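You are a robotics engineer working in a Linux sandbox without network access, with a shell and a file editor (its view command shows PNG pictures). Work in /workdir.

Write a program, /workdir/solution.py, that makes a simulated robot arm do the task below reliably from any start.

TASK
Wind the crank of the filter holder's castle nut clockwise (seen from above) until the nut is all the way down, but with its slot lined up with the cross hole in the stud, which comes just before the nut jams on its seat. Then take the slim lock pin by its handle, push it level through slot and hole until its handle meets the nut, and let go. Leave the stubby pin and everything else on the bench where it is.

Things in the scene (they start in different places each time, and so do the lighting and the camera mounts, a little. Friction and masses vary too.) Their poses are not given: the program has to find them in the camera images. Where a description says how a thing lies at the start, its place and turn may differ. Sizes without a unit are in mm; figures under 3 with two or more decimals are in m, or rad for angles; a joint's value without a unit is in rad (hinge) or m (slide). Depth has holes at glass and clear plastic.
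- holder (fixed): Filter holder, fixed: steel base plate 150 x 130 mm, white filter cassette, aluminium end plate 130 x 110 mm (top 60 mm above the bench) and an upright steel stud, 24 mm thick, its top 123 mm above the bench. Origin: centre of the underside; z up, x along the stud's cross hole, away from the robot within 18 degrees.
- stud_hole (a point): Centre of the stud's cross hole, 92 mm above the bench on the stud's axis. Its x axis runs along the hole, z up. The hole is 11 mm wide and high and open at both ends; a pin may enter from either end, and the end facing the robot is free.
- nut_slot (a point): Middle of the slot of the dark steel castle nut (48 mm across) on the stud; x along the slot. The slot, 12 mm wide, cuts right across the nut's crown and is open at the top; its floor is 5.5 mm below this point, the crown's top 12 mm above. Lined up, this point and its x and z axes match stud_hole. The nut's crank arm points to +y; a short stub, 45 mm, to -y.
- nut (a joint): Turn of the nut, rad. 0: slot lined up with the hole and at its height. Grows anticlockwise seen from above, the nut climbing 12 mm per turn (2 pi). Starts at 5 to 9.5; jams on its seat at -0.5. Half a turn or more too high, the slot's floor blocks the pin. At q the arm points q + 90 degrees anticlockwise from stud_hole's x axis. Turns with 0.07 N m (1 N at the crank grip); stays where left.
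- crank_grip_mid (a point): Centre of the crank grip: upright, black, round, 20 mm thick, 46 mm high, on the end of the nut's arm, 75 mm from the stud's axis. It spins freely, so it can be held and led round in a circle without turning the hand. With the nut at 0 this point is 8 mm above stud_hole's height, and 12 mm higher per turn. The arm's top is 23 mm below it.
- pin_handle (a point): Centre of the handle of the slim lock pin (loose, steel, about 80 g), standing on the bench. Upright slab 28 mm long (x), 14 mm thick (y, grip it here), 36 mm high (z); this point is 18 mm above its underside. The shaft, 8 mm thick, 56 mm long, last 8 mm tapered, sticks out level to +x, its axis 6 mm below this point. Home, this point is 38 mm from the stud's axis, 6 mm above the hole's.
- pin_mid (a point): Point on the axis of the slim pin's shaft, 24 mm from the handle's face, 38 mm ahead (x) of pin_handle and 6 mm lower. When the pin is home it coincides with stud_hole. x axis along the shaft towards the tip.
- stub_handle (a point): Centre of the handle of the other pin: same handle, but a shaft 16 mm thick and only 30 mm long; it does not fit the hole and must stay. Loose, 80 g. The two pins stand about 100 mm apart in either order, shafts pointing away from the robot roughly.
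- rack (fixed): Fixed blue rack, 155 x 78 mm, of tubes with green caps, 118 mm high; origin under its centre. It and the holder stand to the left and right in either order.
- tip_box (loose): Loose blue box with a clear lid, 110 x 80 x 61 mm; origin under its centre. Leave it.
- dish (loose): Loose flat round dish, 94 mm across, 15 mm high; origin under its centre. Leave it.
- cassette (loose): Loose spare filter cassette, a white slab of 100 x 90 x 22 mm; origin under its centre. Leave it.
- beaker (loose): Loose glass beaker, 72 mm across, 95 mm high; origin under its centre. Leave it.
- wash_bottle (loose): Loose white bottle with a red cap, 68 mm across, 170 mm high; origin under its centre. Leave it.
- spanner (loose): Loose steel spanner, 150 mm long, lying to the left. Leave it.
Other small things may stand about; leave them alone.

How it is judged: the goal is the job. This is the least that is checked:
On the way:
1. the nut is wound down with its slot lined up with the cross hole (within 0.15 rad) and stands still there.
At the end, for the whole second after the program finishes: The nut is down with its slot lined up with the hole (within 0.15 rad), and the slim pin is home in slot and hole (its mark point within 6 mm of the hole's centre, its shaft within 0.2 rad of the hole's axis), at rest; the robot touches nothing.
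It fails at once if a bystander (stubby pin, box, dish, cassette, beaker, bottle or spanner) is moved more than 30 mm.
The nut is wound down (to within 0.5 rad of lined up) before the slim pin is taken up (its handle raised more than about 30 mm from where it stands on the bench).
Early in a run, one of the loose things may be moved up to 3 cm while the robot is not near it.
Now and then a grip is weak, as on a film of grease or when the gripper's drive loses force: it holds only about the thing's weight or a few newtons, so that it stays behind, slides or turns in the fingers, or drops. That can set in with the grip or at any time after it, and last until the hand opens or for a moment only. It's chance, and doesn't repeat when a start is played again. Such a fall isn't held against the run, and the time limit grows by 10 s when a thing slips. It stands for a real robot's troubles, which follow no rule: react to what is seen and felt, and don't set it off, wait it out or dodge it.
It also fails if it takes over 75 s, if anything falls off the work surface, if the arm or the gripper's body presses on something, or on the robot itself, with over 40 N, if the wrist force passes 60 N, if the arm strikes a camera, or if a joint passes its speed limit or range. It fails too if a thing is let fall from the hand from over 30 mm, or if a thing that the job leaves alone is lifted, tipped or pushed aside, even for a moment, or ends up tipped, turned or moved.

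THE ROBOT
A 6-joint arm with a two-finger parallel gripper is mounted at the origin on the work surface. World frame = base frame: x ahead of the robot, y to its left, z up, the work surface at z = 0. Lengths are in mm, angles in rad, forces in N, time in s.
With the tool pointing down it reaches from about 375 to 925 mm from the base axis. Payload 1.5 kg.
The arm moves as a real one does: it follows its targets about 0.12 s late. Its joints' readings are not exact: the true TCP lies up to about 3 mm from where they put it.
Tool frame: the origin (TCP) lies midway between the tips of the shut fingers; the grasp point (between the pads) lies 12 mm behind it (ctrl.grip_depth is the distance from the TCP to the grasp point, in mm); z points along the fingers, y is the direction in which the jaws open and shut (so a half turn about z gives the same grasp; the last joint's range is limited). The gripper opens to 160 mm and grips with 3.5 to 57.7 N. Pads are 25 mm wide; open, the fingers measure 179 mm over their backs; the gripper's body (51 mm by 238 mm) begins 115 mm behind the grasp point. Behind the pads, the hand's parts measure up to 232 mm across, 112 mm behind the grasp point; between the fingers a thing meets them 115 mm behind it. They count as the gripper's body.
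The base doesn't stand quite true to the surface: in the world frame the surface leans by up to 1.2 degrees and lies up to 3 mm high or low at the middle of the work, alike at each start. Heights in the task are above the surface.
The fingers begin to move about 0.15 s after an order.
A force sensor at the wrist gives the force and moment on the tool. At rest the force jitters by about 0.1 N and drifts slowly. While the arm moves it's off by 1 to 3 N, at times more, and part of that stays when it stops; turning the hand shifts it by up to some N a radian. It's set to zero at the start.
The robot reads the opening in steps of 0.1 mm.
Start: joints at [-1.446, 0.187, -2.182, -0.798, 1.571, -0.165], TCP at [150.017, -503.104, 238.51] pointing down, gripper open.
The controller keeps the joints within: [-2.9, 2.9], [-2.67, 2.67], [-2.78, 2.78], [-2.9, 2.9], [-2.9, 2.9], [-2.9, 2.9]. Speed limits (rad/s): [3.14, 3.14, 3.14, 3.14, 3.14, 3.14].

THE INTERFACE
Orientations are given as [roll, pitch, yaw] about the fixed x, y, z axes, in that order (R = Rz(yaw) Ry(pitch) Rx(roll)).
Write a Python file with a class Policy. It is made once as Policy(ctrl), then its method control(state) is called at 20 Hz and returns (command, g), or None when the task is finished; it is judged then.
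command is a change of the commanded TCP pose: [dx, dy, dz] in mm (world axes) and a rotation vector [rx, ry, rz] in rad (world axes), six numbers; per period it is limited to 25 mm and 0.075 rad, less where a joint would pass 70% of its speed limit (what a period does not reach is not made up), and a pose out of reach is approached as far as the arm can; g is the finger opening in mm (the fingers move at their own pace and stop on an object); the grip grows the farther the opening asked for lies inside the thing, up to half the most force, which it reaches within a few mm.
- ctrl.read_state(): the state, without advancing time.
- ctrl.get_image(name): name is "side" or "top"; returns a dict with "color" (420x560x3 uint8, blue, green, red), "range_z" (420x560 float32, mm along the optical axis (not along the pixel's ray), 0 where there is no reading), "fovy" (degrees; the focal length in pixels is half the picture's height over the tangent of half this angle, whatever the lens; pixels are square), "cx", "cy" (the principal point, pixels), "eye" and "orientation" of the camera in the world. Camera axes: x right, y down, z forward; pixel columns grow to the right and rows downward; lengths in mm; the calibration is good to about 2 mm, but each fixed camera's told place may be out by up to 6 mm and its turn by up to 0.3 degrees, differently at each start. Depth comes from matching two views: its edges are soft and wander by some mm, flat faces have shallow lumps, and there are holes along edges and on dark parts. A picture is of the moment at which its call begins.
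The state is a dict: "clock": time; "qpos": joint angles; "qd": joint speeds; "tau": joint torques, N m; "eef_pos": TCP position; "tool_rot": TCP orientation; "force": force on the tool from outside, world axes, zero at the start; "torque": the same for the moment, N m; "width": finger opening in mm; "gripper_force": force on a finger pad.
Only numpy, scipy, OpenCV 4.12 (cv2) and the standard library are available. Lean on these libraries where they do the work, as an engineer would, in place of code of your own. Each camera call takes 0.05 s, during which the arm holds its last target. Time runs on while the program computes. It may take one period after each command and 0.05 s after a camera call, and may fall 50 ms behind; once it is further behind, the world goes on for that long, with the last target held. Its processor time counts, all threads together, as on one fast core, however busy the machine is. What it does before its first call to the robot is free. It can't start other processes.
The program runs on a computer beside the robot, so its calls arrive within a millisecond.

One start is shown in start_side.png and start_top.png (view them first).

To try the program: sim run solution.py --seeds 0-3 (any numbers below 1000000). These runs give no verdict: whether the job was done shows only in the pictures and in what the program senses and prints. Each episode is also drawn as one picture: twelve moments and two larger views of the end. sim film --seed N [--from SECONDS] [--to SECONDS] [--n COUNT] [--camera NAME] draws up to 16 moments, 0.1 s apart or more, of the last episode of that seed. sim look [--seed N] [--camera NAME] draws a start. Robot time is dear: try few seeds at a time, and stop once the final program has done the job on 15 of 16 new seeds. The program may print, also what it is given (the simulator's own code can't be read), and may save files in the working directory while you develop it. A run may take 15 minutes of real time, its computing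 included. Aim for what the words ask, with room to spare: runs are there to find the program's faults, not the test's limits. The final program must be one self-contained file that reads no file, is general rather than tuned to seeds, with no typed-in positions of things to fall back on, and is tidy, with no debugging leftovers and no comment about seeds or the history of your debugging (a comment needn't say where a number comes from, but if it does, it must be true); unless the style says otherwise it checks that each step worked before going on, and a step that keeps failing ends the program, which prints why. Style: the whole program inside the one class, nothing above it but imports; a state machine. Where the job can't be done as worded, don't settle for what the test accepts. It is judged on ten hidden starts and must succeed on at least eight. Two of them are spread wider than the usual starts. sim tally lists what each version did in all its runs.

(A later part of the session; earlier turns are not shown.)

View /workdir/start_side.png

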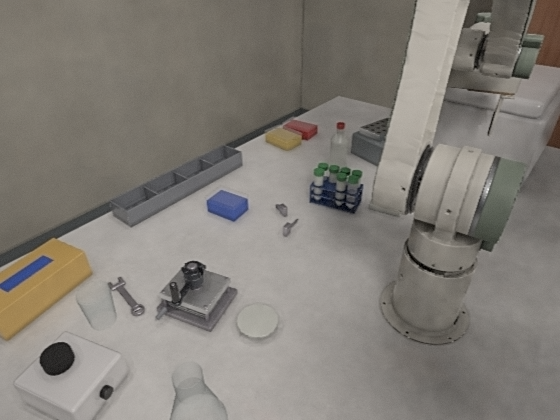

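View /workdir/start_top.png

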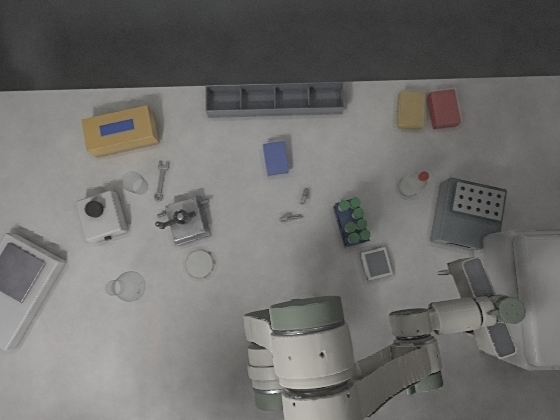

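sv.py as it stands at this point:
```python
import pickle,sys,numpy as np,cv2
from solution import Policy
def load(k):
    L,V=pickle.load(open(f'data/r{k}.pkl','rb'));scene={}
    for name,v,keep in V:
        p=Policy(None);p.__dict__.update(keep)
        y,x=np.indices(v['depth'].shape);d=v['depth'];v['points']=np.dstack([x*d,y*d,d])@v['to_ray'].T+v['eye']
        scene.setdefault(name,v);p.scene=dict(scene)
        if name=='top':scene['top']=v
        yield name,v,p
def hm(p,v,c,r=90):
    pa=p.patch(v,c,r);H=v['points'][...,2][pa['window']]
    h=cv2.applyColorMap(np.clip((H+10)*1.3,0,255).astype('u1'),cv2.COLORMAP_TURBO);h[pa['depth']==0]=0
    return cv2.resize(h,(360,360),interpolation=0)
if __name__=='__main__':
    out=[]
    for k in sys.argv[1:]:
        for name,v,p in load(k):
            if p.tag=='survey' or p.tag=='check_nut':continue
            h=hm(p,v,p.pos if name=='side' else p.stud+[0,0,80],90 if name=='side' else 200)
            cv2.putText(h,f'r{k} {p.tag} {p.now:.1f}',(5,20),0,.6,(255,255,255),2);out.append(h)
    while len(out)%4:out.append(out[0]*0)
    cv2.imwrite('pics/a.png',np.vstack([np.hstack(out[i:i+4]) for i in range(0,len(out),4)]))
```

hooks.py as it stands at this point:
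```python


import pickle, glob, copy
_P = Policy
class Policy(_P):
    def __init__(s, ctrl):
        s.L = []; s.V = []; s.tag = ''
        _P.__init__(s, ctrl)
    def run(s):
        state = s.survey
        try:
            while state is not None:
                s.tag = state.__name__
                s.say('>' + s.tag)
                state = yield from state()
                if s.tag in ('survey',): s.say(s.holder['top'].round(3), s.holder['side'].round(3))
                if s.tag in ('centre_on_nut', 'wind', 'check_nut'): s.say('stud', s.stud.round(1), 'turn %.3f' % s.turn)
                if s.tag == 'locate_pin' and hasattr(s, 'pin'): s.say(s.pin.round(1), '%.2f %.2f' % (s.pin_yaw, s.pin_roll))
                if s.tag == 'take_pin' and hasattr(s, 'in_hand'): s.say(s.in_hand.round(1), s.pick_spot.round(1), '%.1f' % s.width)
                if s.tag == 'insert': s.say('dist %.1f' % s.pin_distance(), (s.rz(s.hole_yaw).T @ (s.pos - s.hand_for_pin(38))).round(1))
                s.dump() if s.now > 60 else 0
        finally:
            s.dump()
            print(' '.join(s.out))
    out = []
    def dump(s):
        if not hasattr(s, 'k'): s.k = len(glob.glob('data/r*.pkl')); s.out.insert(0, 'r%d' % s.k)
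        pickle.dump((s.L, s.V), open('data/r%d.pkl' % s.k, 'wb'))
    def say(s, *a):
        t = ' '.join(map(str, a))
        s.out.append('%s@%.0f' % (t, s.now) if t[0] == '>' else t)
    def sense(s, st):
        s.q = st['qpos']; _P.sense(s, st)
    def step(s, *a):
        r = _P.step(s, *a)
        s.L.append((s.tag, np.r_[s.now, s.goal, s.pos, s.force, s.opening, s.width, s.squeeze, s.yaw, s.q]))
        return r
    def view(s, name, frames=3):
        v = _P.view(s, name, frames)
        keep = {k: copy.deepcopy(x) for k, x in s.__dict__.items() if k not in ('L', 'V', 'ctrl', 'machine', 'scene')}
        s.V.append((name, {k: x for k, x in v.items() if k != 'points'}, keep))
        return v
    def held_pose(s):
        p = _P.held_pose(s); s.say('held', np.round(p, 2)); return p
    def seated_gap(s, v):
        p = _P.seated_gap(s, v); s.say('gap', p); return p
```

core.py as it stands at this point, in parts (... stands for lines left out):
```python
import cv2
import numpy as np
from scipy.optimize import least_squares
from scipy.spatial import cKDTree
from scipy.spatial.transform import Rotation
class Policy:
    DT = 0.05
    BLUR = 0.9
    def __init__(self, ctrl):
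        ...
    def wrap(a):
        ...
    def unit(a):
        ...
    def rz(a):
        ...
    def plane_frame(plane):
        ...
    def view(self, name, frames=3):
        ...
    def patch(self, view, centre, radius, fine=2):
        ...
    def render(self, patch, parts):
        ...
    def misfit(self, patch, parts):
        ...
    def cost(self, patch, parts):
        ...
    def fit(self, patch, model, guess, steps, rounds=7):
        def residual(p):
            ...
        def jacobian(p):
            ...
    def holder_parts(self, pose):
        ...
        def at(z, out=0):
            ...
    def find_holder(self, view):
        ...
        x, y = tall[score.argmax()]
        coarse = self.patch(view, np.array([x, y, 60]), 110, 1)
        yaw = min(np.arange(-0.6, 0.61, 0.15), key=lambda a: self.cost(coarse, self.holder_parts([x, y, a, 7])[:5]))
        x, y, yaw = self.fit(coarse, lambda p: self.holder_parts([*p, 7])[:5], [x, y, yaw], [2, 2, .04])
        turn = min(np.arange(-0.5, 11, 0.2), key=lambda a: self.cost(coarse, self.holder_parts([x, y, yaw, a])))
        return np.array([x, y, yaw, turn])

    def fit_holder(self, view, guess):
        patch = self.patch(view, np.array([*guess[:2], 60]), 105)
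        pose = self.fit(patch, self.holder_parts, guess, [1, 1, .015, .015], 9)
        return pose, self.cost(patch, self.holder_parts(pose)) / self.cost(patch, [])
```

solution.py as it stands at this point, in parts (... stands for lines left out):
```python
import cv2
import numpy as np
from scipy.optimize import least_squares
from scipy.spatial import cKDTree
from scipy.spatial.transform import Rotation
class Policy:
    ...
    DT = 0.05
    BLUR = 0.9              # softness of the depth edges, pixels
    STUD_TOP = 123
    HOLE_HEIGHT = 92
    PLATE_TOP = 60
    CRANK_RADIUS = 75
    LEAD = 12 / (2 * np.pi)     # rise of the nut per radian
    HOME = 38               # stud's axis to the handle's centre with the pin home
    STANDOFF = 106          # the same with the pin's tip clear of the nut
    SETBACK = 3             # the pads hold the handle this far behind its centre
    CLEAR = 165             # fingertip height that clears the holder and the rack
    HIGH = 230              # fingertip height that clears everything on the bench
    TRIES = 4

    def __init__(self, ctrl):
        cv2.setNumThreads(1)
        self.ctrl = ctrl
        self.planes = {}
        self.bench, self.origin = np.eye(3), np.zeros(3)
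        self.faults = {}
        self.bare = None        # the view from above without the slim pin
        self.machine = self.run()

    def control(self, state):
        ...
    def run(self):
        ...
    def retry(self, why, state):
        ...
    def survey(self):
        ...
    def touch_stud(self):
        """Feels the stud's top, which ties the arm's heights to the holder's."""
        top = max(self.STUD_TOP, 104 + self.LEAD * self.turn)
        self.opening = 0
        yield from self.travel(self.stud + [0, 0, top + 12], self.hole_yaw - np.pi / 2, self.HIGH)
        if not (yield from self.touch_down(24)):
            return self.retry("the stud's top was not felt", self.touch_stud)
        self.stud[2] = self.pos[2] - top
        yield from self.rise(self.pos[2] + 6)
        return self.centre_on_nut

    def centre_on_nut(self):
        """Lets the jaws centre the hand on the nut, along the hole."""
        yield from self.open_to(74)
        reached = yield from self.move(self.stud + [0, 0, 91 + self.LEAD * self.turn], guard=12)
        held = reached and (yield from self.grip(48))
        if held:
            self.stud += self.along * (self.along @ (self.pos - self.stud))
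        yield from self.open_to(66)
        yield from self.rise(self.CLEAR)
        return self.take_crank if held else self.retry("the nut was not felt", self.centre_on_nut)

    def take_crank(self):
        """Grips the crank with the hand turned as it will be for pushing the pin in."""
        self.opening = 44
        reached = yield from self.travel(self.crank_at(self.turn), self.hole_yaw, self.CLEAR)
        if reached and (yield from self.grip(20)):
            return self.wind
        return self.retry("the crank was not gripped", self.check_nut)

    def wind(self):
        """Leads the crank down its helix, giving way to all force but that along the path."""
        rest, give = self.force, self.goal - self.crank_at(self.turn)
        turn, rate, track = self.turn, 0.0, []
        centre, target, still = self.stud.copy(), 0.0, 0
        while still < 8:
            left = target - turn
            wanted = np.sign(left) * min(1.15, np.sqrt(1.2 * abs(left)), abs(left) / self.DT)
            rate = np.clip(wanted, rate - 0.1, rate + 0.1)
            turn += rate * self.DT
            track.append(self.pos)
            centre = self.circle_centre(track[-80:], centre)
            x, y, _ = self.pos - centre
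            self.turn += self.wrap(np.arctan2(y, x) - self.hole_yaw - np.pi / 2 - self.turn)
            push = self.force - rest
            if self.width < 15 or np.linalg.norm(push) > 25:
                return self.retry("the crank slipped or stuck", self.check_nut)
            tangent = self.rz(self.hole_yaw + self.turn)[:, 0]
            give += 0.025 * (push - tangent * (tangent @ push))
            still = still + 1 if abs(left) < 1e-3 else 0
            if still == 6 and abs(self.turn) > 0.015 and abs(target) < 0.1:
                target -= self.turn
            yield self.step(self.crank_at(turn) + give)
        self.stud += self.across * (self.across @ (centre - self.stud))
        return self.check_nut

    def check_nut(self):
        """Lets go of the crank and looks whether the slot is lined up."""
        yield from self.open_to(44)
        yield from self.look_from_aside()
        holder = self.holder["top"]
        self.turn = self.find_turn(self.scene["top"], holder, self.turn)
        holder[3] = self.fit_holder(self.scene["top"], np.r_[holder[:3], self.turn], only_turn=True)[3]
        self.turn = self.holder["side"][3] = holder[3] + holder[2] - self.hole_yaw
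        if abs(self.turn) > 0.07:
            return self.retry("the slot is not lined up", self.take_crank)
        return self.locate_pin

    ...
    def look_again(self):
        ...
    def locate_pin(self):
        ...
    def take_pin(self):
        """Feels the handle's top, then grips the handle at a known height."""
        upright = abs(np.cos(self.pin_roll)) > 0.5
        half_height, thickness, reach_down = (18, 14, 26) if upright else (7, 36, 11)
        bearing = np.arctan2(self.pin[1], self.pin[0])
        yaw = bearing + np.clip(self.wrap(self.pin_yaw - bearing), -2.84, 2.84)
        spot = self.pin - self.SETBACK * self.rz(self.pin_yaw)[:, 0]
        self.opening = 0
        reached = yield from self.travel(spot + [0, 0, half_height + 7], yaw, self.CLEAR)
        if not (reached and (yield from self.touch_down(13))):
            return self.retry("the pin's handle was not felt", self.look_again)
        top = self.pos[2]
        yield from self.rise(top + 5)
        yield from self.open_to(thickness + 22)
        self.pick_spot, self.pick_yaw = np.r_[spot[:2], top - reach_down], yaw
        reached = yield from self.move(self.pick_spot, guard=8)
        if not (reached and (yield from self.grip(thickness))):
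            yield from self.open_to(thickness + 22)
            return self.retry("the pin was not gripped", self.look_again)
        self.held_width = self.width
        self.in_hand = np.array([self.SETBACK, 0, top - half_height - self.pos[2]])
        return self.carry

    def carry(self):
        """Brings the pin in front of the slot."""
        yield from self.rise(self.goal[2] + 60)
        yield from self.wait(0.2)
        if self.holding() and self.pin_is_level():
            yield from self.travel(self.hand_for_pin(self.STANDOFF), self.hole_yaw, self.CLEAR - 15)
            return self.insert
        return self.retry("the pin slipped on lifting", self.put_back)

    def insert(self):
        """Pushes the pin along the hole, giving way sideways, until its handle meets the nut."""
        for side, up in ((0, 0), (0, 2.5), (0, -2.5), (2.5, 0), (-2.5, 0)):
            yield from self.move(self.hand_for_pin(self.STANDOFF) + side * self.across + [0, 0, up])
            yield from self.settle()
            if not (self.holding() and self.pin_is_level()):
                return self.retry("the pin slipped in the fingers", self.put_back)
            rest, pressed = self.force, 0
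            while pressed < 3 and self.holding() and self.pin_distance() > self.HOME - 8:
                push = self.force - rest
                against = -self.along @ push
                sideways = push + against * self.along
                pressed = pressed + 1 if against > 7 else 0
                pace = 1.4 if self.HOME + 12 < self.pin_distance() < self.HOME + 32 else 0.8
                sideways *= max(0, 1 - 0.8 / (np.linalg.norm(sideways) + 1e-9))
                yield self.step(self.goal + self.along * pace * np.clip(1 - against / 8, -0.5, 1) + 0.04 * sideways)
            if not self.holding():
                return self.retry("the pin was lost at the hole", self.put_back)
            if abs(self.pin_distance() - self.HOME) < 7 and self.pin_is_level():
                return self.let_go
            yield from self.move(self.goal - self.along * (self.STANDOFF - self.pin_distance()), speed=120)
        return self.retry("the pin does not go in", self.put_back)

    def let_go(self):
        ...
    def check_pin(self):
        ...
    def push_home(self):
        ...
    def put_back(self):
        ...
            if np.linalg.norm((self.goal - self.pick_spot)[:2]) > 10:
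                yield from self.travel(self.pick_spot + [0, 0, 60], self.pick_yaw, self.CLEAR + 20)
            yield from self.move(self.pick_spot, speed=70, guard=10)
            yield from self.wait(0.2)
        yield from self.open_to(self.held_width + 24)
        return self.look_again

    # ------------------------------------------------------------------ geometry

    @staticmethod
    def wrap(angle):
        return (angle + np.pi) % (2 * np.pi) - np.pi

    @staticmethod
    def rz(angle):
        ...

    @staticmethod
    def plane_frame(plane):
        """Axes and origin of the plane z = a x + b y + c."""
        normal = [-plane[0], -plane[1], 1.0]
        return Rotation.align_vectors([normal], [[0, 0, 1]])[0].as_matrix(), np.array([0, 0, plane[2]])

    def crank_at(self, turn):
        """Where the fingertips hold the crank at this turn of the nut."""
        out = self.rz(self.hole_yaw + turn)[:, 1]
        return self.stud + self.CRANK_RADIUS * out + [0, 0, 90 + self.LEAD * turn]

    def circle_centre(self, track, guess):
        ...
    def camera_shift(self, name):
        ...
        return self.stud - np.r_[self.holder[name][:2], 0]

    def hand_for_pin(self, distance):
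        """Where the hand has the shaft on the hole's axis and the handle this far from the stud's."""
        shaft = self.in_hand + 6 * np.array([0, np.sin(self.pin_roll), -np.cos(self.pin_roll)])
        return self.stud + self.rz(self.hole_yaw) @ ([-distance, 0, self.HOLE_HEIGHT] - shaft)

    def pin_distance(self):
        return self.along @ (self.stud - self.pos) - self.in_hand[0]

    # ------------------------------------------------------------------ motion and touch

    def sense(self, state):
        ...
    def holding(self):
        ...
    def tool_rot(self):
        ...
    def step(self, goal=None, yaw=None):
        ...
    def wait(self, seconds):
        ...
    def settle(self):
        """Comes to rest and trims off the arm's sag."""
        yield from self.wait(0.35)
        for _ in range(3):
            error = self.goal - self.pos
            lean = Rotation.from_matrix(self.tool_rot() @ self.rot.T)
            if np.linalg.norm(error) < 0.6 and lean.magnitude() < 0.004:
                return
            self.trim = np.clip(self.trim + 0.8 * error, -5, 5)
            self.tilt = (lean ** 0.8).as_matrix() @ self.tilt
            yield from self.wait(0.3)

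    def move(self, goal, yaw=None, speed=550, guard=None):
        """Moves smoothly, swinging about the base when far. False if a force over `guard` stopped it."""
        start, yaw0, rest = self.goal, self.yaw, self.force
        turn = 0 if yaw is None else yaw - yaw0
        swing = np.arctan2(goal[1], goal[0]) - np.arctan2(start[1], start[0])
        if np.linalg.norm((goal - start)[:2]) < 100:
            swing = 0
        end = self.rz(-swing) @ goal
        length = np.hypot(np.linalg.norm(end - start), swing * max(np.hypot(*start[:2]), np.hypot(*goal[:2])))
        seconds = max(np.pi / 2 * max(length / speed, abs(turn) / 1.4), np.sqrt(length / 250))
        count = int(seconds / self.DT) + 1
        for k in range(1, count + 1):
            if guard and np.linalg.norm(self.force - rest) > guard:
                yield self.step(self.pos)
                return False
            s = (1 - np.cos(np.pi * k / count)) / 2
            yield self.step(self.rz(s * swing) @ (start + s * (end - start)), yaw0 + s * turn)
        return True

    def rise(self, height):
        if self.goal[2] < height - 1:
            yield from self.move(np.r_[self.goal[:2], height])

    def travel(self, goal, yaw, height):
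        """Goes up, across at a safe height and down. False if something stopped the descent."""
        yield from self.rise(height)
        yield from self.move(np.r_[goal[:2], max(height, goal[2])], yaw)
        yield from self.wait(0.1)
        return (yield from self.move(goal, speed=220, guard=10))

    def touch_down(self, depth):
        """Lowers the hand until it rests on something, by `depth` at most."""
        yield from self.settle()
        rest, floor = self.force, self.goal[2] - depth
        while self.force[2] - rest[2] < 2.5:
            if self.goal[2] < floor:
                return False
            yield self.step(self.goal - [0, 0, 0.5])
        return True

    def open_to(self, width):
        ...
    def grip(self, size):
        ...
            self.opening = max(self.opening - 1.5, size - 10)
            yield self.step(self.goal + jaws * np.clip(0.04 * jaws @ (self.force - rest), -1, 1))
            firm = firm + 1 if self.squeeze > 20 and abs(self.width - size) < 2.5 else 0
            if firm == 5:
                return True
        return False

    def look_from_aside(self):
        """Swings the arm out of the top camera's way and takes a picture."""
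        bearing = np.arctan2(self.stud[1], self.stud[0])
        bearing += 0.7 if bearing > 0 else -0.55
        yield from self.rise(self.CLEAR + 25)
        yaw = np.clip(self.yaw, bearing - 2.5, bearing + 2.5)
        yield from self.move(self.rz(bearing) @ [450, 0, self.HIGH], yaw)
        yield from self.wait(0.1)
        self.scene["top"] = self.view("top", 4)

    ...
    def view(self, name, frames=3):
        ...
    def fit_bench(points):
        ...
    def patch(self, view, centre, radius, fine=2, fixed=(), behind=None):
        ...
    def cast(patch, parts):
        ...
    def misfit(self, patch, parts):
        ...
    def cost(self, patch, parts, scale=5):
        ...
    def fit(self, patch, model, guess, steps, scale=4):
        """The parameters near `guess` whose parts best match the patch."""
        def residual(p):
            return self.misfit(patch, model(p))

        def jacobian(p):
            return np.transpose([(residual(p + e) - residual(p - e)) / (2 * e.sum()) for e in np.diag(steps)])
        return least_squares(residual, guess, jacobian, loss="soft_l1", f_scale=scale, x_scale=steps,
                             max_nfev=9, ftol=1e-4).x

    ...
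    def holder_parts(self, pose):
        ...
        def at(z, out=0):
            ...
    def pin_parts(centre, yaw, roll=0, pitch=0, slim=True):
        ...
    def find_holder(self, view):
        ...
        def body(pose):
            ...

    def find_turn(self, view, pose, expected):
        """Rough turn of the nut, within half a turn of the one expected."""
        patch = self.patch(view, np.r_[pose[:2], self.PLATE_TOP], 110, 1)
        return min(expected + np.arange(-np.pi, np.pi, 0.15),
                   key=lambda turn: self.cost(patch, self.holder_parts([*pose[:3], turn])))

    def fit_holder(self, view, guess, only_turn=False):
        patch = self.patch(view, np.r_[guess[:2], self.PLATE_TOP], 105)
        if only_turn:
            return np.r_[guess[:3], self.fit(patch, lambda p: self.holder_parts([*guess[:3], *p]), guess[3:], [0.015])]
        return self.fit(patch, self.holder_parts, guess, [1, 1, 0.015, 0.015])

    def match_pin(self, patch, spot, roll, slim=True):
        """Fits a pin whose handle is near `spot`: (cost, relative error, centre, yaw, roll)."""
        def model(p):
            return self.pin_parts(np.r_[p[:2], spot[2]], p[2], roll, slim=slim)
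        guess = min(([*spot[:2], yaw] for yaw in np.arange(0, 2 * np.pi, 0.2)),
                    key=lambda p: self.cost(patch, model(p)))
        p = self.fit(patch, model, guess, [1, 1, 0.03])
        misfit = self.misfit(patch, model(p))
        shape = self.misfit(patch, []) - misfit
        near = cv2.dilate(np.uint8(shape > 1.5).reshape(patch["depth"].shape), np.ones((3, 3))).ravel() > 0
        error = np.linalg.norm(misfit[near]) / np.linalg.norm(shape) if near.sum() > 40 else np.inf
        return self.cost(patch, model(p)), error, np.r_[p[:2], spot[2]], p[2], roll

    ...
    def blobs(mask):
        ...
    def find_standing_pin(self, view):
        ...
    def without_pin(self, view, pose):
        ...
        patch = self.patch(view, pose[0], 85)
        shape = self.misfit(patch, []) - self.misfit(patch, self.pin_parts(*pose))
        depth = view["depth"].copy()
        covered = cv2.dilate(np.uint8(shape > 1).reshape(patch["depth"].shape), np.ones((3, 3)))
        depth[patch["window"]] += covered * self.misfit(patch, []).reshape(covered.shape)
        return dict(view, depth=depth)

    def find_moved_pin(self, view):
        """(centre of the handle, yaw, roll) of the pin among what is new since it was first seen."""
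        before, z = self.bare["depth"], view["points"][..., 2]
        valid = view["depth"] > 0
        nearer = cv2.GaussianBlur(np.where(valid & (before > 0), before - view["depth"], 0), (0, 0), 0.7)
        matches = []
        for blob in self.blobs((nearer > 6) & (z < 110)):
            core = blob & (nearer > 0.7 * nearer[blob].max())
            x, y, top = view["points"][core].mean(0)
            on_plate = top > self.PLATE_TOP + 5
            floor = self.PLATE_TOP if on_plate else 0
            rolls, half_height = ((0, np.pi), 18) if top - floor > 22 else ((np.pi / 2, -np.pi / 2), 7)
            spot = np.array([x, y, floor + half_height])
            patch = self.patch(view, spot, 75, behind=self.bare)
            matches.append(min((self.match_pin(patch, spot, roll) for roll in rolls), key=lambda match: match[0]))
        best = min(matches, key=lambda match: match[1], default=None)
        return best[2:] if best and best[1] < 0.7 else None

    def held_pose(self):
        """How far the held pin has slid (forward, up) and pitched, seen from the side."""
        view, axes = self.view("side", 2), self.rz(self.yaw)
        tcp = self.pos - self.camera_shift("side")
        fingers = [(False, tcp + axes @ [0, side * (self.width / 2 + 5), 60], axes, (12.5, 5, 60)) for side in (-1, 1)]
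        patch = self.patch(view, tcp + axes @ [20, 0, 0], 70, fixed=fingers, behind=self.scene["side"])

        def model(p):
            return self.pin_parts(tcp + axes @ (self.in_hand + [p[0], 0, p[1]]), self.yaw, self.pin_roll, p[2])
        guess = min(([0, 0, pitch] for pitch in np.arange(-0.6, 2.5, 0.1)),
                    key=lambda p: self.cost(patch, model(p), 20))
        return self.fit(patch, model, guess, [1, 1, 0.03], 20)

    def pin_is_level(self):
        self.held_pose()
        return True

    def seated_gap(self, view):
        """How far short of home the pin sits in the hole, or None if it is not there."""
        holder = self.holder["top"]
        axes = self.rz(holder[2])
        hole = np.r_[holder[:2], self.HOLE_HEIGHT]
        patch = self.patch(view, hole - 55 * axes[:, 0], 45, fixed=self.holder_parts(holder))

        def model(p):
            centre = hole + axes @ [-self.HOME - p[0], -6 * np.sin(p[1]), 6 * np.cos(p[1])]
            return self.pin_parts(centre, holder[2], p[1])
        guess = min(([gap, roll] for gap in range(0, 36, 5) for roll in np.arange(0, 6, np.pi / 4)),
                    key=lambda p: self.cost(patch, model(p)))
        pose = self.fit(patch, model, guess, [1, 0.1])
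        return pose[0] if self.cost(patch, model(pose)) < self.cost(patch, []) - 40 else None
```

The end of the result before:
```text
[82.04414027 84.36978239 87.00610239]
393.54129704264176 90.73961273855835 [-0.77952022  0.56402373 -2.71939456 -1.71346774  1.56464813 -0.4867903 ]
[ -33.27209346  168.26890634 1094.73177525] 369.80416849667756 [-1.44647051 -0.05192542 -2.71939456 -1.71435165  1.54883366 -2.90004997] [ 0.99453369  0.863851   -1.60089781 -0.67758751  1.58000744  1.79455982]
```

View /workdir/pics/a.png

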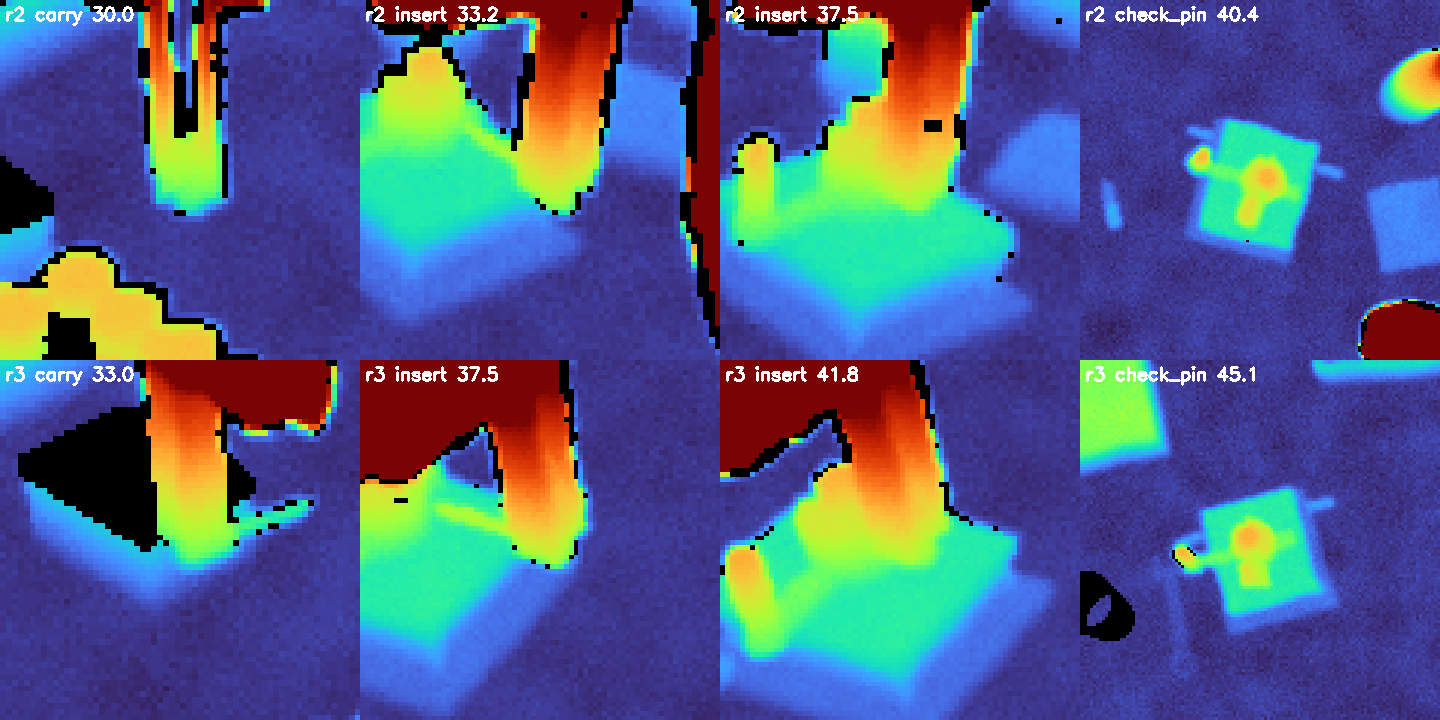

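```bash
cd /workdir; python3 - <<'E'
s=open('solution.py').read()
def rep(a,b):
    global s
    assert s.count(a)==1,a
    s=s.replace(a,b)
rep('''        bearing = np.arctan2(self.pin[1], self.pin[0])
        yaw = bearing + np.clip(self.wrap(self.pin_yaw - bearing), -2.84, 2.84)
        spot = self.pin - self.SETBACK * self.rz(self.pin_yaw)[:, 0]
''','''        spot = self.pin - self.SETBACK * self.rz(self.pin_yaw)[:, 0]
        yaw = self.reachable_yaw(spot, self.pin_yaw, 2.85)
''')
rep('''        yaw = np.clip(self.yaw, bearing - 2.5, bearing + 2.5)
        yield from self.move(self.rz(bearing) @ [450, 0, self.HIGH], yaw)
''','''        spot = self.rz(bearing) @ [450, 0, self.HIGH]
        yield from self.move(spot, np.clip(self.yaw, bearing - 2.5, bearing + 2.3))
''')
rep('''    def crank_at(''','''    def reachable_yaw(self, spot, yaw, limit):
        """The hand's yaw nearest to `yaw` that keeps the last joint within `limit` at a spot."""
        base = np.arctan2(spot[1], spot[0]) - np.arcsin(self.WRIST_OFFSET / np.hypot(*spot[:2]))
        return base + np.clip(self.wrap(yaw - base), -limit, limit)

    def crank_at(''')
rep('''    TRIES = 4
''','''    WRIST_OFFSET = 84.5     # the hand lies this far left of the plane the base joint points along
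    INNER_REACH = 378
    TRIES = 4
''')
rep("    STANDOFF = 106          # the same with the pin's tip clear of the nut\n","")
s=s.replace("self.STANDOFF","self.standoff()")
rep('''    def pin_distance(self):''','''    def standoff(self):
        """The pin's distance before the push: tip clear of the nut or, if reach is short, in the slot."""
        return next((d for d in range(106, 88, -2) if np.hypot(*self.hand_for_pin(d)[:2]) > self.INNER_REACH), 88)

    def pin_distance(self):''')
rep("self.trim = np.clip(self.trim + 0.8 * error, -5, 5)","self.trim += 0.8 * error")
rep('''        yield from self.wait(0.1)
        return (yield''','''        yield from self.wait(0.15)
        if np.linalg.norm(self.goal - self.pos) > 8:
            yield from self.settle()
        return np.linalg.norm(self.goal - self.pos) <= 8 and (yield''')
rep('''        def residual(p):
            return self.misfit(patch, model(p))

        def jacobian(p):
            return np.transpose([(residual(p + e) - residual(p - e)) / (2 * e.sum()) for e in np.diag(steps)])
        return least_squares(residual, guess, jacobian, loss="soft_l1", f_scale=scale, x_scale=steps,
                             max_nfev=9, ftol=1e-4).x
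''','''        def residual(n):
            return self.misfit(patch, model(guess + n * steps))

        def jacobian(n):
            return np.transpose([(residual(n + e) - residual(n - e)) / 2 for e in np.eye(len(n))])
        best = least_squares(residual, np.zeros(len(steps)), jacobian, loss="soft_l1", f_scale=scale,
                             x_scale=5.0, max_nfev=10, ftol=1e-4)
        return guess + best.x * steps
''')
rep('''        yield from self.rise(self.goal[2] + 60)
        yield from self.wait(0.2)
        if self.holding() and self.pin_is_level():
''','''        yield from self.rise(self.CLEAR - 15)
        if self.holding():
''')
rep('''        patch = self.patch(view, tcp + axes @ [20, 0, 0], 70, fixed=fingers, behind=self.scene["side"])
''','''        patch = self.patch(view, tcp + axes @ [20, 0, 0], 70, fixed=fingers + self.holder_parts(self.holder["side"]))
''')
rep('''                pace = 1.4 if self.HOME + 12 < self.pin_distance() < self.HOME + 32 else 0.8
''','''                pace = np.interp(self.pin_distance(), [42, 54, 72, 80], [0.5, 1.8, 1.8, 0.9])
''')
rep("against > 7","against > 5")
rep("1 - against / 8","1 - against / 7")
open('solution.py','w').write(s)
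E
cat > hp.py <<'E'
from sv import *
np.set_printoptions(suppress=True)
for k in sys.argv[1:]:
    for name,v,p in load(k):
        if name=='side' and p.tag=='insert':
            p.view=lambda *a:v;print(k,round(p.now,1),p.held_pose().round(2))
E
python3 hp.py 2 3; sed -i 's/^import pickle, glob, copy/import pickle, glob, copy\nnp.set_printoptions(suppress=True)/' hooks.py; sh go.sh 2-6
```

```text
2 33.2 [0.07 1.25 0.02]
2 37.5 [ 1.47 -0.18 -0.63]
3 37.5 [ 1.45 -0.2   0.02]
3 41.8 [ 0.49 -0.54 -0.01]
seed 2: ran (46.1 s, 0.3 s of it while the program computed)
  peaks (forces smoothed over 0.04 s; joint_speed as a share of its limit): {'wrist_N': 19.68, 'joint_speed': 0.59}
  printed:
    The nut is down and the pin is home.
    r8 >survey@0 [ 513.634 -230.422   -0.259    8.094] [ 514.556 -229.756   -0.208    8.027] >touch_stud@0 >centre_on_nut@5 stud [ 507.4 -228.5    1.3] turn 8.060 >take_crank@8 >wind@12 stud [ 506.7 -231.4    1.3] turn -0.009 >check_nut@21 stud [ 506.7 -231.4    1.3] turn -0.015 >locate_pin@24 [488.1 -20.6  19.3] 2.99 0.00 >take_pin@24 [3.  0.  7.9] [491.1 -21.   11.5] 13.9 >carry@33 >insert@37 held [ 3.57 -3.5  -0.04] held [ 2.11  2.25 -0.04] dist 38.7 [-0.7  0.3 -1.5] >let_go@42 >check_pin@43 gap 2.0834057285888608
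seed 3: ran (44.04 s, 0.34 s of it while the program computed)
  peaks (forces smoothed over 0.04 s; joint_speed as a share of its limit): {'wrist_N': 19.55, 'joint_speed': 0.43}
  printed:
    The nut is down and the pin is home.
    r5 >survey@0 [519.879 221.774   0.032   7.92 ] [518.926 224.567   0.065   7.887] >touch_stud@0 >centre_on_nut@8 stud [518.2 223.1  -0.6] turn 7.904 >take_crank@11 >wind@15 stud [518.1 225.1  -0.6] turn 0.004 >check_nut@23 stud [518.1 225.1  -0.6] turn 0.027 >locate_pin@25 [454.8  55.3  17.4] 0.22 0.00 >take_pin@26 [3.  0.  7.9] [451.8  54.6   9.3] 13.9 >carry@33 >insert@35 held [3.63 0.51 0.06] held [ 5.49 -0.43  1.24] dist 39.3 [-1.3  0.2 -1.4] >let_go@39 >check_pin@41 gap -2.2434069518185633
seed 4: ran (45.08 s, 0.28 s of it while the program computed)
  peaks (forces smoothed over 0.04 s; joint_speed as a share of its limit): {'wrist_N': 14.89, 'joint_speed': 0.63}
  printed:
    The nut is down and the pin is home.
    r7 >survey@0 [ 477.743 -254.071   -0.274    9.183] [ 483.857 -255.231   -0.221    9.184] >touch_stud@0 >centre_on_nut@4 stud [ 482.5 -255.1    4.8] turn 9.183 >take_crank@7 >wind@11 stud [ 483.1 -252.8    4.8] turn 0.001 >check_nut@21 stud [ 483.1 -252.8    4.8] turn 0.015 >locate_pin@23 [513.8  20.8  22.8] 3.47 0.00 >take_pin@24 [3.  0.  7.8] [516.6  21.8  14.8] 13.9 >carry@32 >insert@36 held [1.56 1.77 0.05] held [ 8.92 -0.01  0.07] dist 39.9 [-1.9  0.2 -1.3] >let_go@41 >check_pin@42 gap 1.5105318828715832
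seed 5: ran (42.89 s, 0.34 s of it while the program computed)
  peaks (forces smoothed over 0.04 s; joint_speed as a share of its limit): {'wrist_N': 17.75, 'joint_speed': 0.4}
  printed:
    The nut is down and the pin is home.
    r6 >survey@0 [493.041 222.595  -0.135   7.226] [493.365 221.145  -0.142   7.25 ] >touch_stud@0 >centre_on_nut@7 stud [491.4 222.1   1.2] turn 7.238 >take_crank@10 >wind@14 stud [491.5 222.6   1.2] turn -0.006 >check_nut@22 stud [491.5 222.6   1.2] turn 0.006 >locate_pin@25 [450.6  65.4  19.2] -0.01 0.00 >take_pin@25 [3. 0. 8.] [447.6  65.4  12. ] 13.9 >carry@32 >insert@34 held [ 4.13  0.03 -0.03] held [ 7.2  -2.36  0.01] dist 40.4 [-2.4  0.  -1.4] >let_go@38 >check_pin@40 gap 2.1692589310427977
seed 6: ran (40.14 s, 0.39 s of it while the program computed)
  peaks (forces smoothed over 0.04 s; joint_speed as a share of its limit): {'wrist_N': 10.06, 'joint_speed': 0.4}
  printed:
    The nut is down and the pin is home.
    r9 >survey@0 [ 597.364 -336.313   -0.076    5.947] [ 596.971 -334.358   -0.086    5.957] >touch_stud@0 >centre_on_nut@6 stud [ 597.7 -335.4   -3.2] turn 5.952 >take_crank@9 >wind@13 stud [ 597.8 -333.9   -3.2] turn -0.007 >check_nut@20 stud [ 597.8 -333.9   -3.2] turn -0.005 >locate_pin@22 [ 489.8 -190.4   14.8] 0.62 0.00 >take_pin@23 [3.  0.  8.3] [ 487.3 -192.1    8. ] 13.9 >carry@29 >insert@31 held [2.89 1.72 0.06] held [ 5.19 -0.67  0.93] dist 40.8 [-2.8 -0.2 -1.2] >let_go@35 >check_pin@37 gap 0.12195131037955347
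seed 2 drawn, picture: /workdir/pics/film_15_2.png
seed 3 drawn, picture: /workdir/pics/film_15_3.png
seed 4 drawn, picture: /workdir/pics/film_15_4.png
seed 5 drawn, picture: /workdir/pics/film_15_5.png
seed 6 drawn, picture: /workdir/pics/film_15_6.png
5 run
```

```bash
cd /workdir; cp solution.py v1.py; python3 - <<'E'
s=open('solution.py').read()
def rep(a,b):
    global s
    assert s.count(a)==1,a
    s=s.replace(a,b)
def span(a,b,new):
    global s
    i=s.index(a);j=s.index(b,i);s=s[:i]+new+s[j:]
span('    def check_nut(','    # ------------------------------------------------------------------ geometry','''    def inspect(self):
        """Opens the hand, looks at the nut and the hole, and chooses what is left to do."""
        yield from self.open_to(max(self.opening, self.width + 22 * (self.opening < self.width - 3)))
        yield from self.look_from_aside()
        view, holder = self.scene["top"], self.holder["top"]
        holder[3] = self.fit_turn(view, holder, self.find_turn(view, holder, self.turn))
        self.turn = self.holder["side"][3] = holder[3] + holder[2] - self.hole_yaw
        if abs(self.turn) > 0.08:
            return self.retry("the slot is not lined up", self.take_crank)
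        self.gap = self.seated_gap(view) if self.bare else None
        if self.gap is None:
            self.felt_home = False
            return self.locate_pin
        if self.gap > 6 or not self.felt_home:
            return self.retry("the pin is short of home", self.push_home)
        print("The nut is down and the pin is home.")
        return None

    # ------------------------------------------------------------------ states: the pin

    def locate_pin(self):
        """Finds the slim pin, standing or fallen, in the last picture from above."""
        view = self.scene["top"]
        found = self.find_moved_pin(view) if self.bare else self.find_standing_pin(view)
        if found is None:
            return self.retry("the slim pin is not in sight", self.inspect)
        centre, self.pin_yaw, self.pin_roll = found
        self.pin = centre + self.camera_shift("top")
        if not self.bare:
            self.bare = self.without_pin(view, found)
            self.parking = self.pin - [0, 0, 18], self.reachable_yaw(self.pin, self.pin_yaw)
        yield self.step()
        return self.fetch_pin if self.pin_roll is None else self.take_pin

    def take_pin(self):
        """Feels the handle's top, then grips the handle at a known height."""
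        upright = abs(np.cos(self.pin_roll)) > 0.5
        half_height, thickness, reach_down = (18, 14, 26) if upright else (7, 36, 11)
        spot = self.pin - self.SETBACK * self.rz(self.pin_yaw)[:, 0]
        self.opening = 0
        reached = yield from self.travel(spot + [0, 0, half_height + 8], self.reachable_yaw(spot, self.pin_yaw))
        if not (reached and (yield from self.touch_down(14))):
            return self.retry("the pin's handle was not felt", self.inspect)
        top = self.pos[2]
        yield from self.rise(top + 5)
        yield from self.open_to(thickness + 22)
        reached = yield from self.move(np.r_[spot[:2], top - reach_down], speed=35, guard=6)
        if not (reached and (yield from self.grip(thickness))):
            return self.retry("the pin was not gripped", self.inspect)
        self.in_hand = np.array([self.SETBACK, 0, top - half_height - self.pos[2]])
        return self.carry

    def fetch_pin(self):
        """Picks up a pin that has fallen askew, to lay it down on the open bench."""
        self.opening, self.droop = 60, 0
        yaw = min((self.reachable_yaw(self.pin, self.pin_yaw + flip) for flip in (0, np.pi)),
                  key=lambda yaw: abs(yaw - self.yaw))
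        if (yield from self.travel(self.pin + [0, 0, 30], yaw)):
            depth = max(self.pin[2] - 10, self.stud[2] + 4)
            yield from self.move(np.r_[self.pin[:2], depth], speed=30, guard=6)
            if (yield from self.grip(14, 44)):
                return self.retry("the pin lies askew", self.put_back)
        return self.retry("the pin was not gripped", self.inspect)

    def carry(self):
        """Brings the pin round the holder, not over it, to the front of the slot."""
        front, self.droop = self.hand_for_pin(self.standoff()), 0
        yield from self.rise(self.CARRY)
        inward = np.hypot(*front[:2]) / np.hypot(*self.goal[:2])
        if self.holding() and inward < 0.9:
            corner = self.goal * [inward, inward, 1]
            yaw = self.yaw + np.clip(self.hole_yaw - self.yaw, -0.8, 0.8)
            yield from self.move(corner, yaw, speed=300)
        if self.holding() and (yield from self.travel(front, self.hole_yaw, self.CARRY, speed=300)):
            return self.insert
        return self.retry("the pin slipped on the way", self.put_back)

    def insert(self):
        """Pushes the pin into the hole, trying a little to each side if its tip is stopped."""
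        for side, up in ((0, 0), (0, 3), (0, -2.5), (2.5, 0), (-2.5, 0)):
            yield from self.move(self.hand_for_pin(self.standoff()) + side * self.across + [0, 0, up])
            yield from self.settle()
            if not (self.holding() and self.pin_is_level()):
                return self.retry("the pin slipped in the fingers", self.put_back)
            yield from self.push(lambda: self.holding() and self.pin_distance() > self.HOME - 8)
            if not self.holding():
                return self.retry("the pin slipped at the hole", self.put_back)
            if self.pin_distance() < self.HOME + 8:
                return self.let_go
            yield from self.move(self.goal - self.along * (self.standoff() - self.pin_distance()), speed=100)
        return self.retry("the pin does not go in", self.put_back)

    def let_go(self):
        """Eases the push off, opens the fingers and lifts them clear."""
        self.felt_home = abs(self.pin_distance() - self.HOME - 0.5) < 3.5
        yield from self.move(self.pos - 0.3 * self.along)
        yield from self.wait(0.15)
        yield from self.open_to(self.held_width + 24)
        yield from self.move(self.goal + [0, 0, 40] - 5 * self.along)
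        return self.inspect

    def push_home(self):
        """Pushes the handle's back with the shut fingers until its face meets the nut."""
        self.opening, self.in_hand = 0, np.array([14 + 12.5, 0, 0])
        start = self.stud - (self.HOME + max(self.gap, 0) + 38) * self.along + [0, 0, self.HOLE_HEIGHT - 8]
        if (yield from self.travel(start, self.hole_yaw)):
            yield from self.settle()
            yield from self.push(lambda: self.pin_distance() > self.HOME - 6)
            self.felt_home = abs(self.pin_distance() - self.HOME) < 3.5
            yield from self.move(self.pos - 10 * self.along)
        return self.inspect

    def put_back(self):
        """Lays a badly held pin where it first stood, rocking it down about its tip if it droops."""
        spot, yaw = self.parking

        def arc(angle):
            return spot + self.rz(yaw) @ [70 * (1 - np.cos(angle)), 0, 3 + 70 * np.sin(angle)]
        angle = np.clip(self.droop + 0.1, 0.5, np.pi / 2)
        if self.holding() and (yield from self.travel(arc(angle) + [0, 0, 15], yaw, self.CLEAR + 20, speed=300)):
            yield from self.wait(0.25)
            rest, stopped = self.force, 0
            yield from self.move(arc(angle), speed=30, guard=12)
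            while angle > 0 and stopped < 6:
                load = self.force[2] - rest[2]
                stopped = stopped + 1 if load > 11 else 0
                angle -= 0.02 * np.clip(1 - load / 14, -0.3, 1)
                yield self.step(arc(angle))
        return self.inspect

''')
s=s.replace('self.check_nut','self.inspect')
rep('''        self.bare = None        # the view from above without the slim pin
''','''        self.bare = None        # the view from above with the slim pin painted out
        self.felt_home = False
''')
rep('''    HIGH = 230 ''','''    CARRY = 145             # the same for the held pin's underside and the crank
    HIGH = 230 ''')
rep("top + 12], self.hole_yaw","top + 14], self.hole_yaw")
rep("touch_down(24)","touch_down(28)")
rep("self.LEAD * self.turn], guard=12)","self.LEAD * self.turn], speed=50, guard=8)")
rep("self.crank_at(self.turn), self.hole_yaw, self.CLEAR)","self.crank_at(self.turn), self.hole_yaw)")
rep('''yaw, limit):
        """The hand's yaw nearest to `yaw` that keeps the last joint within `limit` at a spot."""''','''yaw):
        """The hand's yaw nearest to `yaw` that keeps the last joint in its range at a spot."""''')
rep("-limit, limit)","-2.85, 2.85)")
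span('        seconds = max(np.pi / 2','    def rise(','''        cruise = max(length / speed, np.sqrt(length / 1100), abs(turn) / 1.35, abs(turn - swing) / 1.8, self.DT)
        ramp = max(length / cruise / 1100, min(abs(turn), 0.25))
        pace = np.convolve(np.ones(int(np.ceil(cruise / self.DT))), np.ones(int(ramp / self.DT) + 1))
        for s in np.cumsum(pace) / pace.sum():
            if guard and np.linalg.norm(self.force - rest) > guard:
                yield self.step(self.pos)
                return False
            yield self.step(self.rz(s * swing) @ (start + s * (end - start)), yaw0 + s * turn)
        return True

''')
rep("yaw=None, speed=550","yaw=None, speed=480")
rep("def travel(self, goal, yaw, height):","def travel(self, goal, yaw, height=CLEAR, speed=480):")
rep("max(height, goal[2])], yaw)\n        yield from self.wait(0.15)","max(height, goal[2])], yaw, speed)\n        yield from self.wait(0.2)")
rep("speed=220, guard=10","speed=170, guard=10")
rep("self.goal - [0, 0, 0.5]","self.goal - [0, 0, 0.6]")
span('    def grip(','    def look_from_aside','''    def grip(self, size, largest=None):
        """Closes on a thing while the hand gives way along the jaws. True if it is firmly held."""
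        yield from self.wait(0.25)
        rest, jaws, firm = self.force, self.rz(self.yaw)[:, 1], 0
        for _ in range(50):
            self.opening = max(self.opening - 1.5, size - 10)
            yield self.step(self.goal + jaws * np.clip(0.04 * jaws @ (self.force - rest), -1, 1))
            firm = firm + 1 if self.squeeze > 20 and size - 2.5 < self.width < (largest or size + 2.5) else 0
            if firm == 5:
                self.held_width = self.width
                return True
        return False

    def push(self, allowed):
        """Pushes along the hole, giving way sideways, until something stops the hand."""
        rest, pressed = self.force, 0
        for _ in range(160):
            load = self.force - rest
            against = -self.along @ load
            pressed = pressed + 1 if against > 5 else 0
            if pressed == 3 or not allowed():
                return
            sideways = load + against * self.along
            sideways *= max(0, 1 - 0.8 / (np.linalg.norm(sideways) + 1e-9))
            pace = np.interp(self.pin_distance(), [44, 56, 72, 80], [0.5, 1.8, 1.8, 0.9])
            yield self.step(self.goal + self.along * pace * np.clip(1 - against / 7, -0.5, 1) + 0.04 * sideways)

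''')
span('    def fit_holder(','    def match_pin','''    def fit_holder(self, view, guess):
        patch = self.patch(view, np.r_[guess[:2], self.PLATE_TOP], 105)
        return self.fit(patch, self.holder_parts, guess, [1, 1, 0.015, 0.015])

    def fit_turn(self, view, pose, guess):
        patch = self.patch(view, np.r_[pose[:2], self.PLATE_TOP], 105)
        return self.fit(patch, lambda p: self.holder_parts([*pose[:3], *p]), [guess], [0.015])[0]

''')
span('    def find_moved_pin(','    def held_pose','''    def find_moved_pin(self, view):
        """(centre of the handle, yaw, roll) of the pin, the largest new thing since it was first seen.

        The roll is None if the pin does not rest on a flat side of its handle.
        """
        before, points = self.bare["depth"], view["points"]
        nearer = np.where((view["depth"] > 0) & (before > 0), before - view["depth"], 0)
        nearer = cv2.GaussianBlur(nearer, (0, 0), 0.7)
        arm = cv2.dilate(np.uint8((nearer > 6) & (points[..., 2] > 130)), np.ones((9, 9))) > 0
        blobs = [blob for blob in self.blobs((nearer > 4.5) & ~arm) if nearer[blob].sum() > 300]
        if not blobs:
            return None
        blob = max(blobs, key=lambda blob: nearer[blob].sum())
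        bulk = cv2.GaussianBlur(np.minimum(nearer, 15) * blob, (0, 0), 2)
        x, y, top = points[bulk > 0.85 * bulk.max()].mean(0)
        floor = self.PLATE_TOP if top > self.PLATE_TOP + 8 else 0
        patch = self.patch(view, np.array([x, y, top]), 75, behind=self.bare)
        rests = ((0, 18), (np.pi, 18), (np.pi / 2, 7), (-np.pi / 2, 7))
        best = min((self.match_pin(patch, [x, y, floor + height], roll) for roll, height in rests),
                   key=lambda match: match[0])
        if best[1] < 0.45:
            return best[2:]
        axis = np.linalg.eigh(np.cov(points[blob][:, :2].T))[1][:, 1]
        return np.array([x, y, max(top - 12, 7)]), np.arctan2(axis[1], axis[0]), None

''')
span('    def pin_is_level','    def seated_gap','''    def pin_is_level(self):
        _, up, self.droop = self.held_pose()
        return abs(self.droop) < 0.2 and abs(up - 65 * self.droop) < 9

''')
open('solution.py','w').write(s)

h=open('hooks.py').read()
h=h.replace("'wind', 'check_nut'","'wind', 'inspect'").replace("'%.2f %.2f' % (s.pin_yaw, s.pin_roll)","'%.2f' % s.pin_yaw, s.pin_roll").replace(" s.pick_spot.round(1),","")
h=h.replace("s.k = len(glob.glob('data/r*.pkl')); s.out.insert(0, 'r%d' % s.k)","s.k = '%d_%d' % (RUN, s.stud[0]); s.out.insert(0, 'r%s' % s.k)").replace("'data/r%d.pkl'","'data/r%s.pkl'")
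h=h.replace("'data/r%d.pkl' % s.k","'data/r%s.pkl' % s.k")
h+='''    def match_pin(s, *a, **k):
        m = _P.match_pin(s, *a, **k)
        if s.bare: s.say('m %.0f/%.2f' % m[:2])
        return m
'''
open('hooks.py','w').write(h)
E
cat > inj.py <<'E'
    # test-only fault injection: the fingers open (or slacken) once, at a chosen moment
    fired = 0; t0 = None
    def control(s, st):
        r = _P.control(s, st)
        if r is None: return r
        if s.t0 is None and s.tag in ('carry', 'insert', 'wind') and (WHEN): s.t0 = s.now; s.say('INJ@%.1f' % s.now)
        if s.t0 is not None and s.now < s.t0 + DUR: r = (r[0], OPEN)
        return r
E
cat > go.sh <<'E'
n=$(( $(cat cnt 2>/dev/null || echo 20) + 1 )); echo $n > cnt
if [ -n "$2" ]; then (cat solution.py hooks.py; sed "s/WHEN/$2/; s/DUR/$3/; s/OPEN/$4/" inj.py; echo "RUN=$n") > dev.py
else (cat solution.py hooks.py; echo "RUN=$n") > dev.py; fi
sim run dev.py --seeds $1
E
sh go.sh 7-10
```

```text
seed 7: ran (43.9 s, 0.35 s of it while the program computed)
  peaks (forces smoothed over 0.04 s; joint_speed as a share of its limit): {'wrist_N': 20.59, 'joint_speed': 0.51}
  printed:
    The nut is down and the pin is home.
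    r21_503 >survey@0 [503.826 236.189  -0.148   8.558] [504.057 240.336  -0.157   8.531] >touch_stud@0 >centre_on_nut@6 stud [504.  238.3   0.7] turn 8.544 >take_crank@10 >wind@13 stud [503.9 237.2   0.7] turn -0.011 >inspect@22 stud [503.9 237.2   0.7] turn 0.002 >locate_pin@25 [440.   37.2  18.7] 6.15 0 >take_pin@25 [3.  0.  8.1] 13.9 >carry@33 >insert@35 held [1.85 0.96 0.05] dist 36.4 [ 1.6  0.1 -1.2] >let_go@40 >inspect@41 gap -0.7622176301562686 stud [503.9 237.2   0.7] turn 0.005
seed 8: ran (45.05 s, 0.35 s of it while the program computed)
  peaks (forces smoothed over 0.04 s; joint_speed as a share of its limit): {'wrist_N': 15.9, 'joint_speed': 0.53}
  printed:
    The nut is down and the pin is home.
    r21_548 >survey@0 [ 549.625 -158.878    0.169    7.676] [ 546.331 -165.868    0.154    7.692] >touch_stud@0 >centre_on_nut@6 stud [ 549.8 -162.1   -0.2] turn 7.684 >take_crank@9 >wind@13 stud [ 548.7 -155.1   -0.2] turn -0.011 >inspect@21 stud [ 548.7 -155.1   -0.2] turn 0.012 >locate_pin@23 [491.  -39.2  17.8] 2.94 0 >take_pin@24 [3.  0.  8.1] 13.9 >carry@32 >insert@36 held [ 0.56 -0.42  0.03] dist 37.0 [ 1.   0.2 -1.3] >let_go@41 >inspect@42 gap -0.2764892849019833 stud [ 548.7 -155.1   -0.2] turn 0.004
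seed 9: ran (44.77 s, 0.32 s of it while the program computed)
  peaks (forces smoothed over 0.04 s; joint_speed as a share of its limit): {'wrist_N': 21.8, 'joint_speed': 0.43}
  printed:
    The nut is down and the pin is home.
    r21_592 >survey@0 [599.416 248.583   0.181   8.171] [592.535 253.555   0.175   8.171] >touch_stud@0 >centre_on_nut@7 stud [591.8 250.3   3.1] turn 8.171 >take_crank@10 >wind@14 stud [592.1 248.5   3.1] turn -0.012 >inspect@22 stud [592.1 248.5   3.1] turn -0.015 >locate_pin@24 [ 572.3 -128.    21.1] 0.96 0 >take_pin@25 [3. 0. 8.] 13.9 >carry@33 >insert@36 held [0.47 1.47 0.04] dist 37.2 [ 0.8  0.1 -1.3] >let_go@40 >inspect@41 gap 0.9981071934551189 stud [592.1 248.5   3.1] turn -0.016
seed 10: ran (43.09 s, 0.24 s of it while the program computed)
  peaks (forces smoothed over 0.04 s; joint_speed as a share of its limit): {'wrist_N': 16.22, 'joint_speed': 0.45}
  printed:
    The nut is down and the pin is home.
    r21_556 >survey@0 [ 556.08  -244.643   -0.19     8.339] [ 554.596 -239.456   -0.176    8.313] >touch_stud@0 >centre_on_nut@5 stud [ 556.6 -242.3    2.4] turn 8.326 >take_crank@8 >wind@12 stud [ 556.4 -243.4    2.4] turn -0.009 >inspect@20 stud [ 556.4 -243.4    2.4] turn 0.006 >locate_pin@23 [637.7  -8.8  20.4] 2.34 0 >take_pin@23 [3.  0.  8.6] 13.9 >carry@31 >insert@34 held [ 4.09 -0.65  0.06] dist 37.8 [ 0.2 -0.  -1.2] >let_go@39 >inspect@40 gap -1.45664945822133 stud [ 556.4 -243.4    2.4] turn 0.005
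seed 7 drawn, picture: /workdir/pics/film_19_7.png
seed 8 drawn, picture: /workdir/pics/film_19_8.png
seed 9 drawn, picture: /workdir/pics/film_19_9.png
seed 10 drawn, picture: /workdir/pics/film_19_10.png
4 run
```

```bash
cd /workdir; python3 - <<'E'
s=open('solution.py').read()
a='''            pace = np.interp(self.pin_distance()'''
s=s.replace(a,'''            error = self.goal - self.pos
            self.trim += 0.08 * (error - self.along * (self.along @ error))
'''+a)
open('solution.py','w').write(s)
E
sh go.sh 9 "s.tag=='carry' and s.pos[2]>130 and s.pos[1]>50" 0.3 20;  sh go.sh 10 "s.tag=='insert' and s.pin_distance()<103" 0.3 20
```

```text
seed 9: stopped at 60.88 s: the arm or the gripper's body pressed on something with over 40 N (60.88 s, 0.53 s of it while the program computed)
  peaks (forces smoothed over 0.04 s; joint_speed as a share of its limit): {'wrist_N': 46.51, 'joint_speed': 0.75}
  printed:
    36.5 s: the pin slipped in the fingers; trying again.
    44.0 s: the pin was not gripped; trying again.
    52.9 s: the pin was not gripped; trying again.
    r22_592 >survey@0 [599.416 248.583   0.181   8.171] [592.535 253.555   0.175   8.171] >touch_stud@0 >centre_on_nut@7 stud [591.8 250.3   3.1] turn 8.171 >take_crank@10 >wind@14 stud [592.1 248.5   3.1] turn -0.015 >inspect@22 stud [592.1 248.5   3.1] turn -0.027 >locate_pin@24 [ 571.5 -127.9   21.1] 0.93 0 >take_pin@25 [3. 0. 8.] 13.9 >carry@33 INJ@34.4 >insert@36 dist 106.1 [-68.1  -0.   -0.1] >put_back@36 >inspect@36 gap None stud [592.1 248.5   3.1] turn -0.023 >locate_pin@38 m 367/0.42 m 406/0.44 m 420/1.19 m 408/1.18 [544.9 167.7  21.1] 0.06 0 >take_pin@39 [3. 0. 8.] 35.7 >inspect@44 gap None stud [592.1 248.5   3.1] turn -0.017 >locate_pin@46 m 1098/inf m 1098/inf m 1098/inf m 1098/inf [1132.6 -564.    10.1] 2.62 None >fetch_pin@47 >inspect@53 gap None stud [592.1 248.5   3.1] turn -0.022 >locate_pin@58 m 422/0.42 m 423/0.42 m 445/1.18 m 432/1.18 [545.7 167.5  21.1] 1.03 0 >take_pin@59
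seed 9 drawn, picture: /workdir/pics/film_20_9.png
1 run
seed 10: ran (81.4 s, 0.5 s of it while the program computed)
  peaks (forces smoothed over 0.04 s; joint_speed as a share of its limit): {'wrist_N': 16.5, 'joint_speed': 0.49}
  printed:
    35.2 s: the pin slipped in the fingers; trying again.
    57.8 s: the pin slipped at the hole; trying again.
    The nut is down and the pin is home.
    r23_556 >survey@0 [ 556.08  -244.643   -0.19     8.339] [ 554.596 -239.456   -0.176    8.313] >touch_stud@0 >centre_on_nut@5 stud [ 556.6 -242.3    2.4] turn 8.326 >take_crank@8 >wind@12 stud [ 556.4 -243.4    2.4] turn -0.008 >inspect@20 stud [ 556.4 -243.4    2.4] turn 0.005 >locate_pin@23 [637.1  -8.7  20.4] 2.32 0 >take_pin@23 [3.  0.  8.6] 13.9 >carry@31 >insert@34 held [ 2.8  -5.2   0.13] dist 106.4 [-68.4   0.   -0.2] >put_back@35 >inspect@41 gap None stud [ 556.4 -243.4    2.4] turn 0.007 >locate_pin@44 m 234/0.19 m 271/0.25 m 382/1.00 m 384/1.03 [637.1  -7.2  20.4] 2.32 0 >take_pin@45 [3.  0.  8.1] 13.9 >carry@52 >insert@56 held [2.45 0.86 0.08] INJ@57.3 dist 92.7 [-54.7   0.3  -0.3] >put_back@58 >inspect@58 gap None stud [ 556.4 -243.4    2.4] turn 0.006 >locate_pin@60 m 319/0.33 m 274/0.17 m 469/1.18 m 466/1.18 [ 403.6 -213.1   20.4] 2.92 3.141592653589793 >take_pin@60 [3.  0.  8.3] 13.9 >carry@68 >insert@72 held [ 2.5  -0.58  0.05] dist 37.4 [ 0.6 -0.2 -0.8] >let_go@77 >inspect@78 gap -0.8508913425743725 stud [ 556.4 -243.4    2.4] turn 0.004
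seed 10 drawn, picture: /workdir/pics/film_21_10.png
1 run
```

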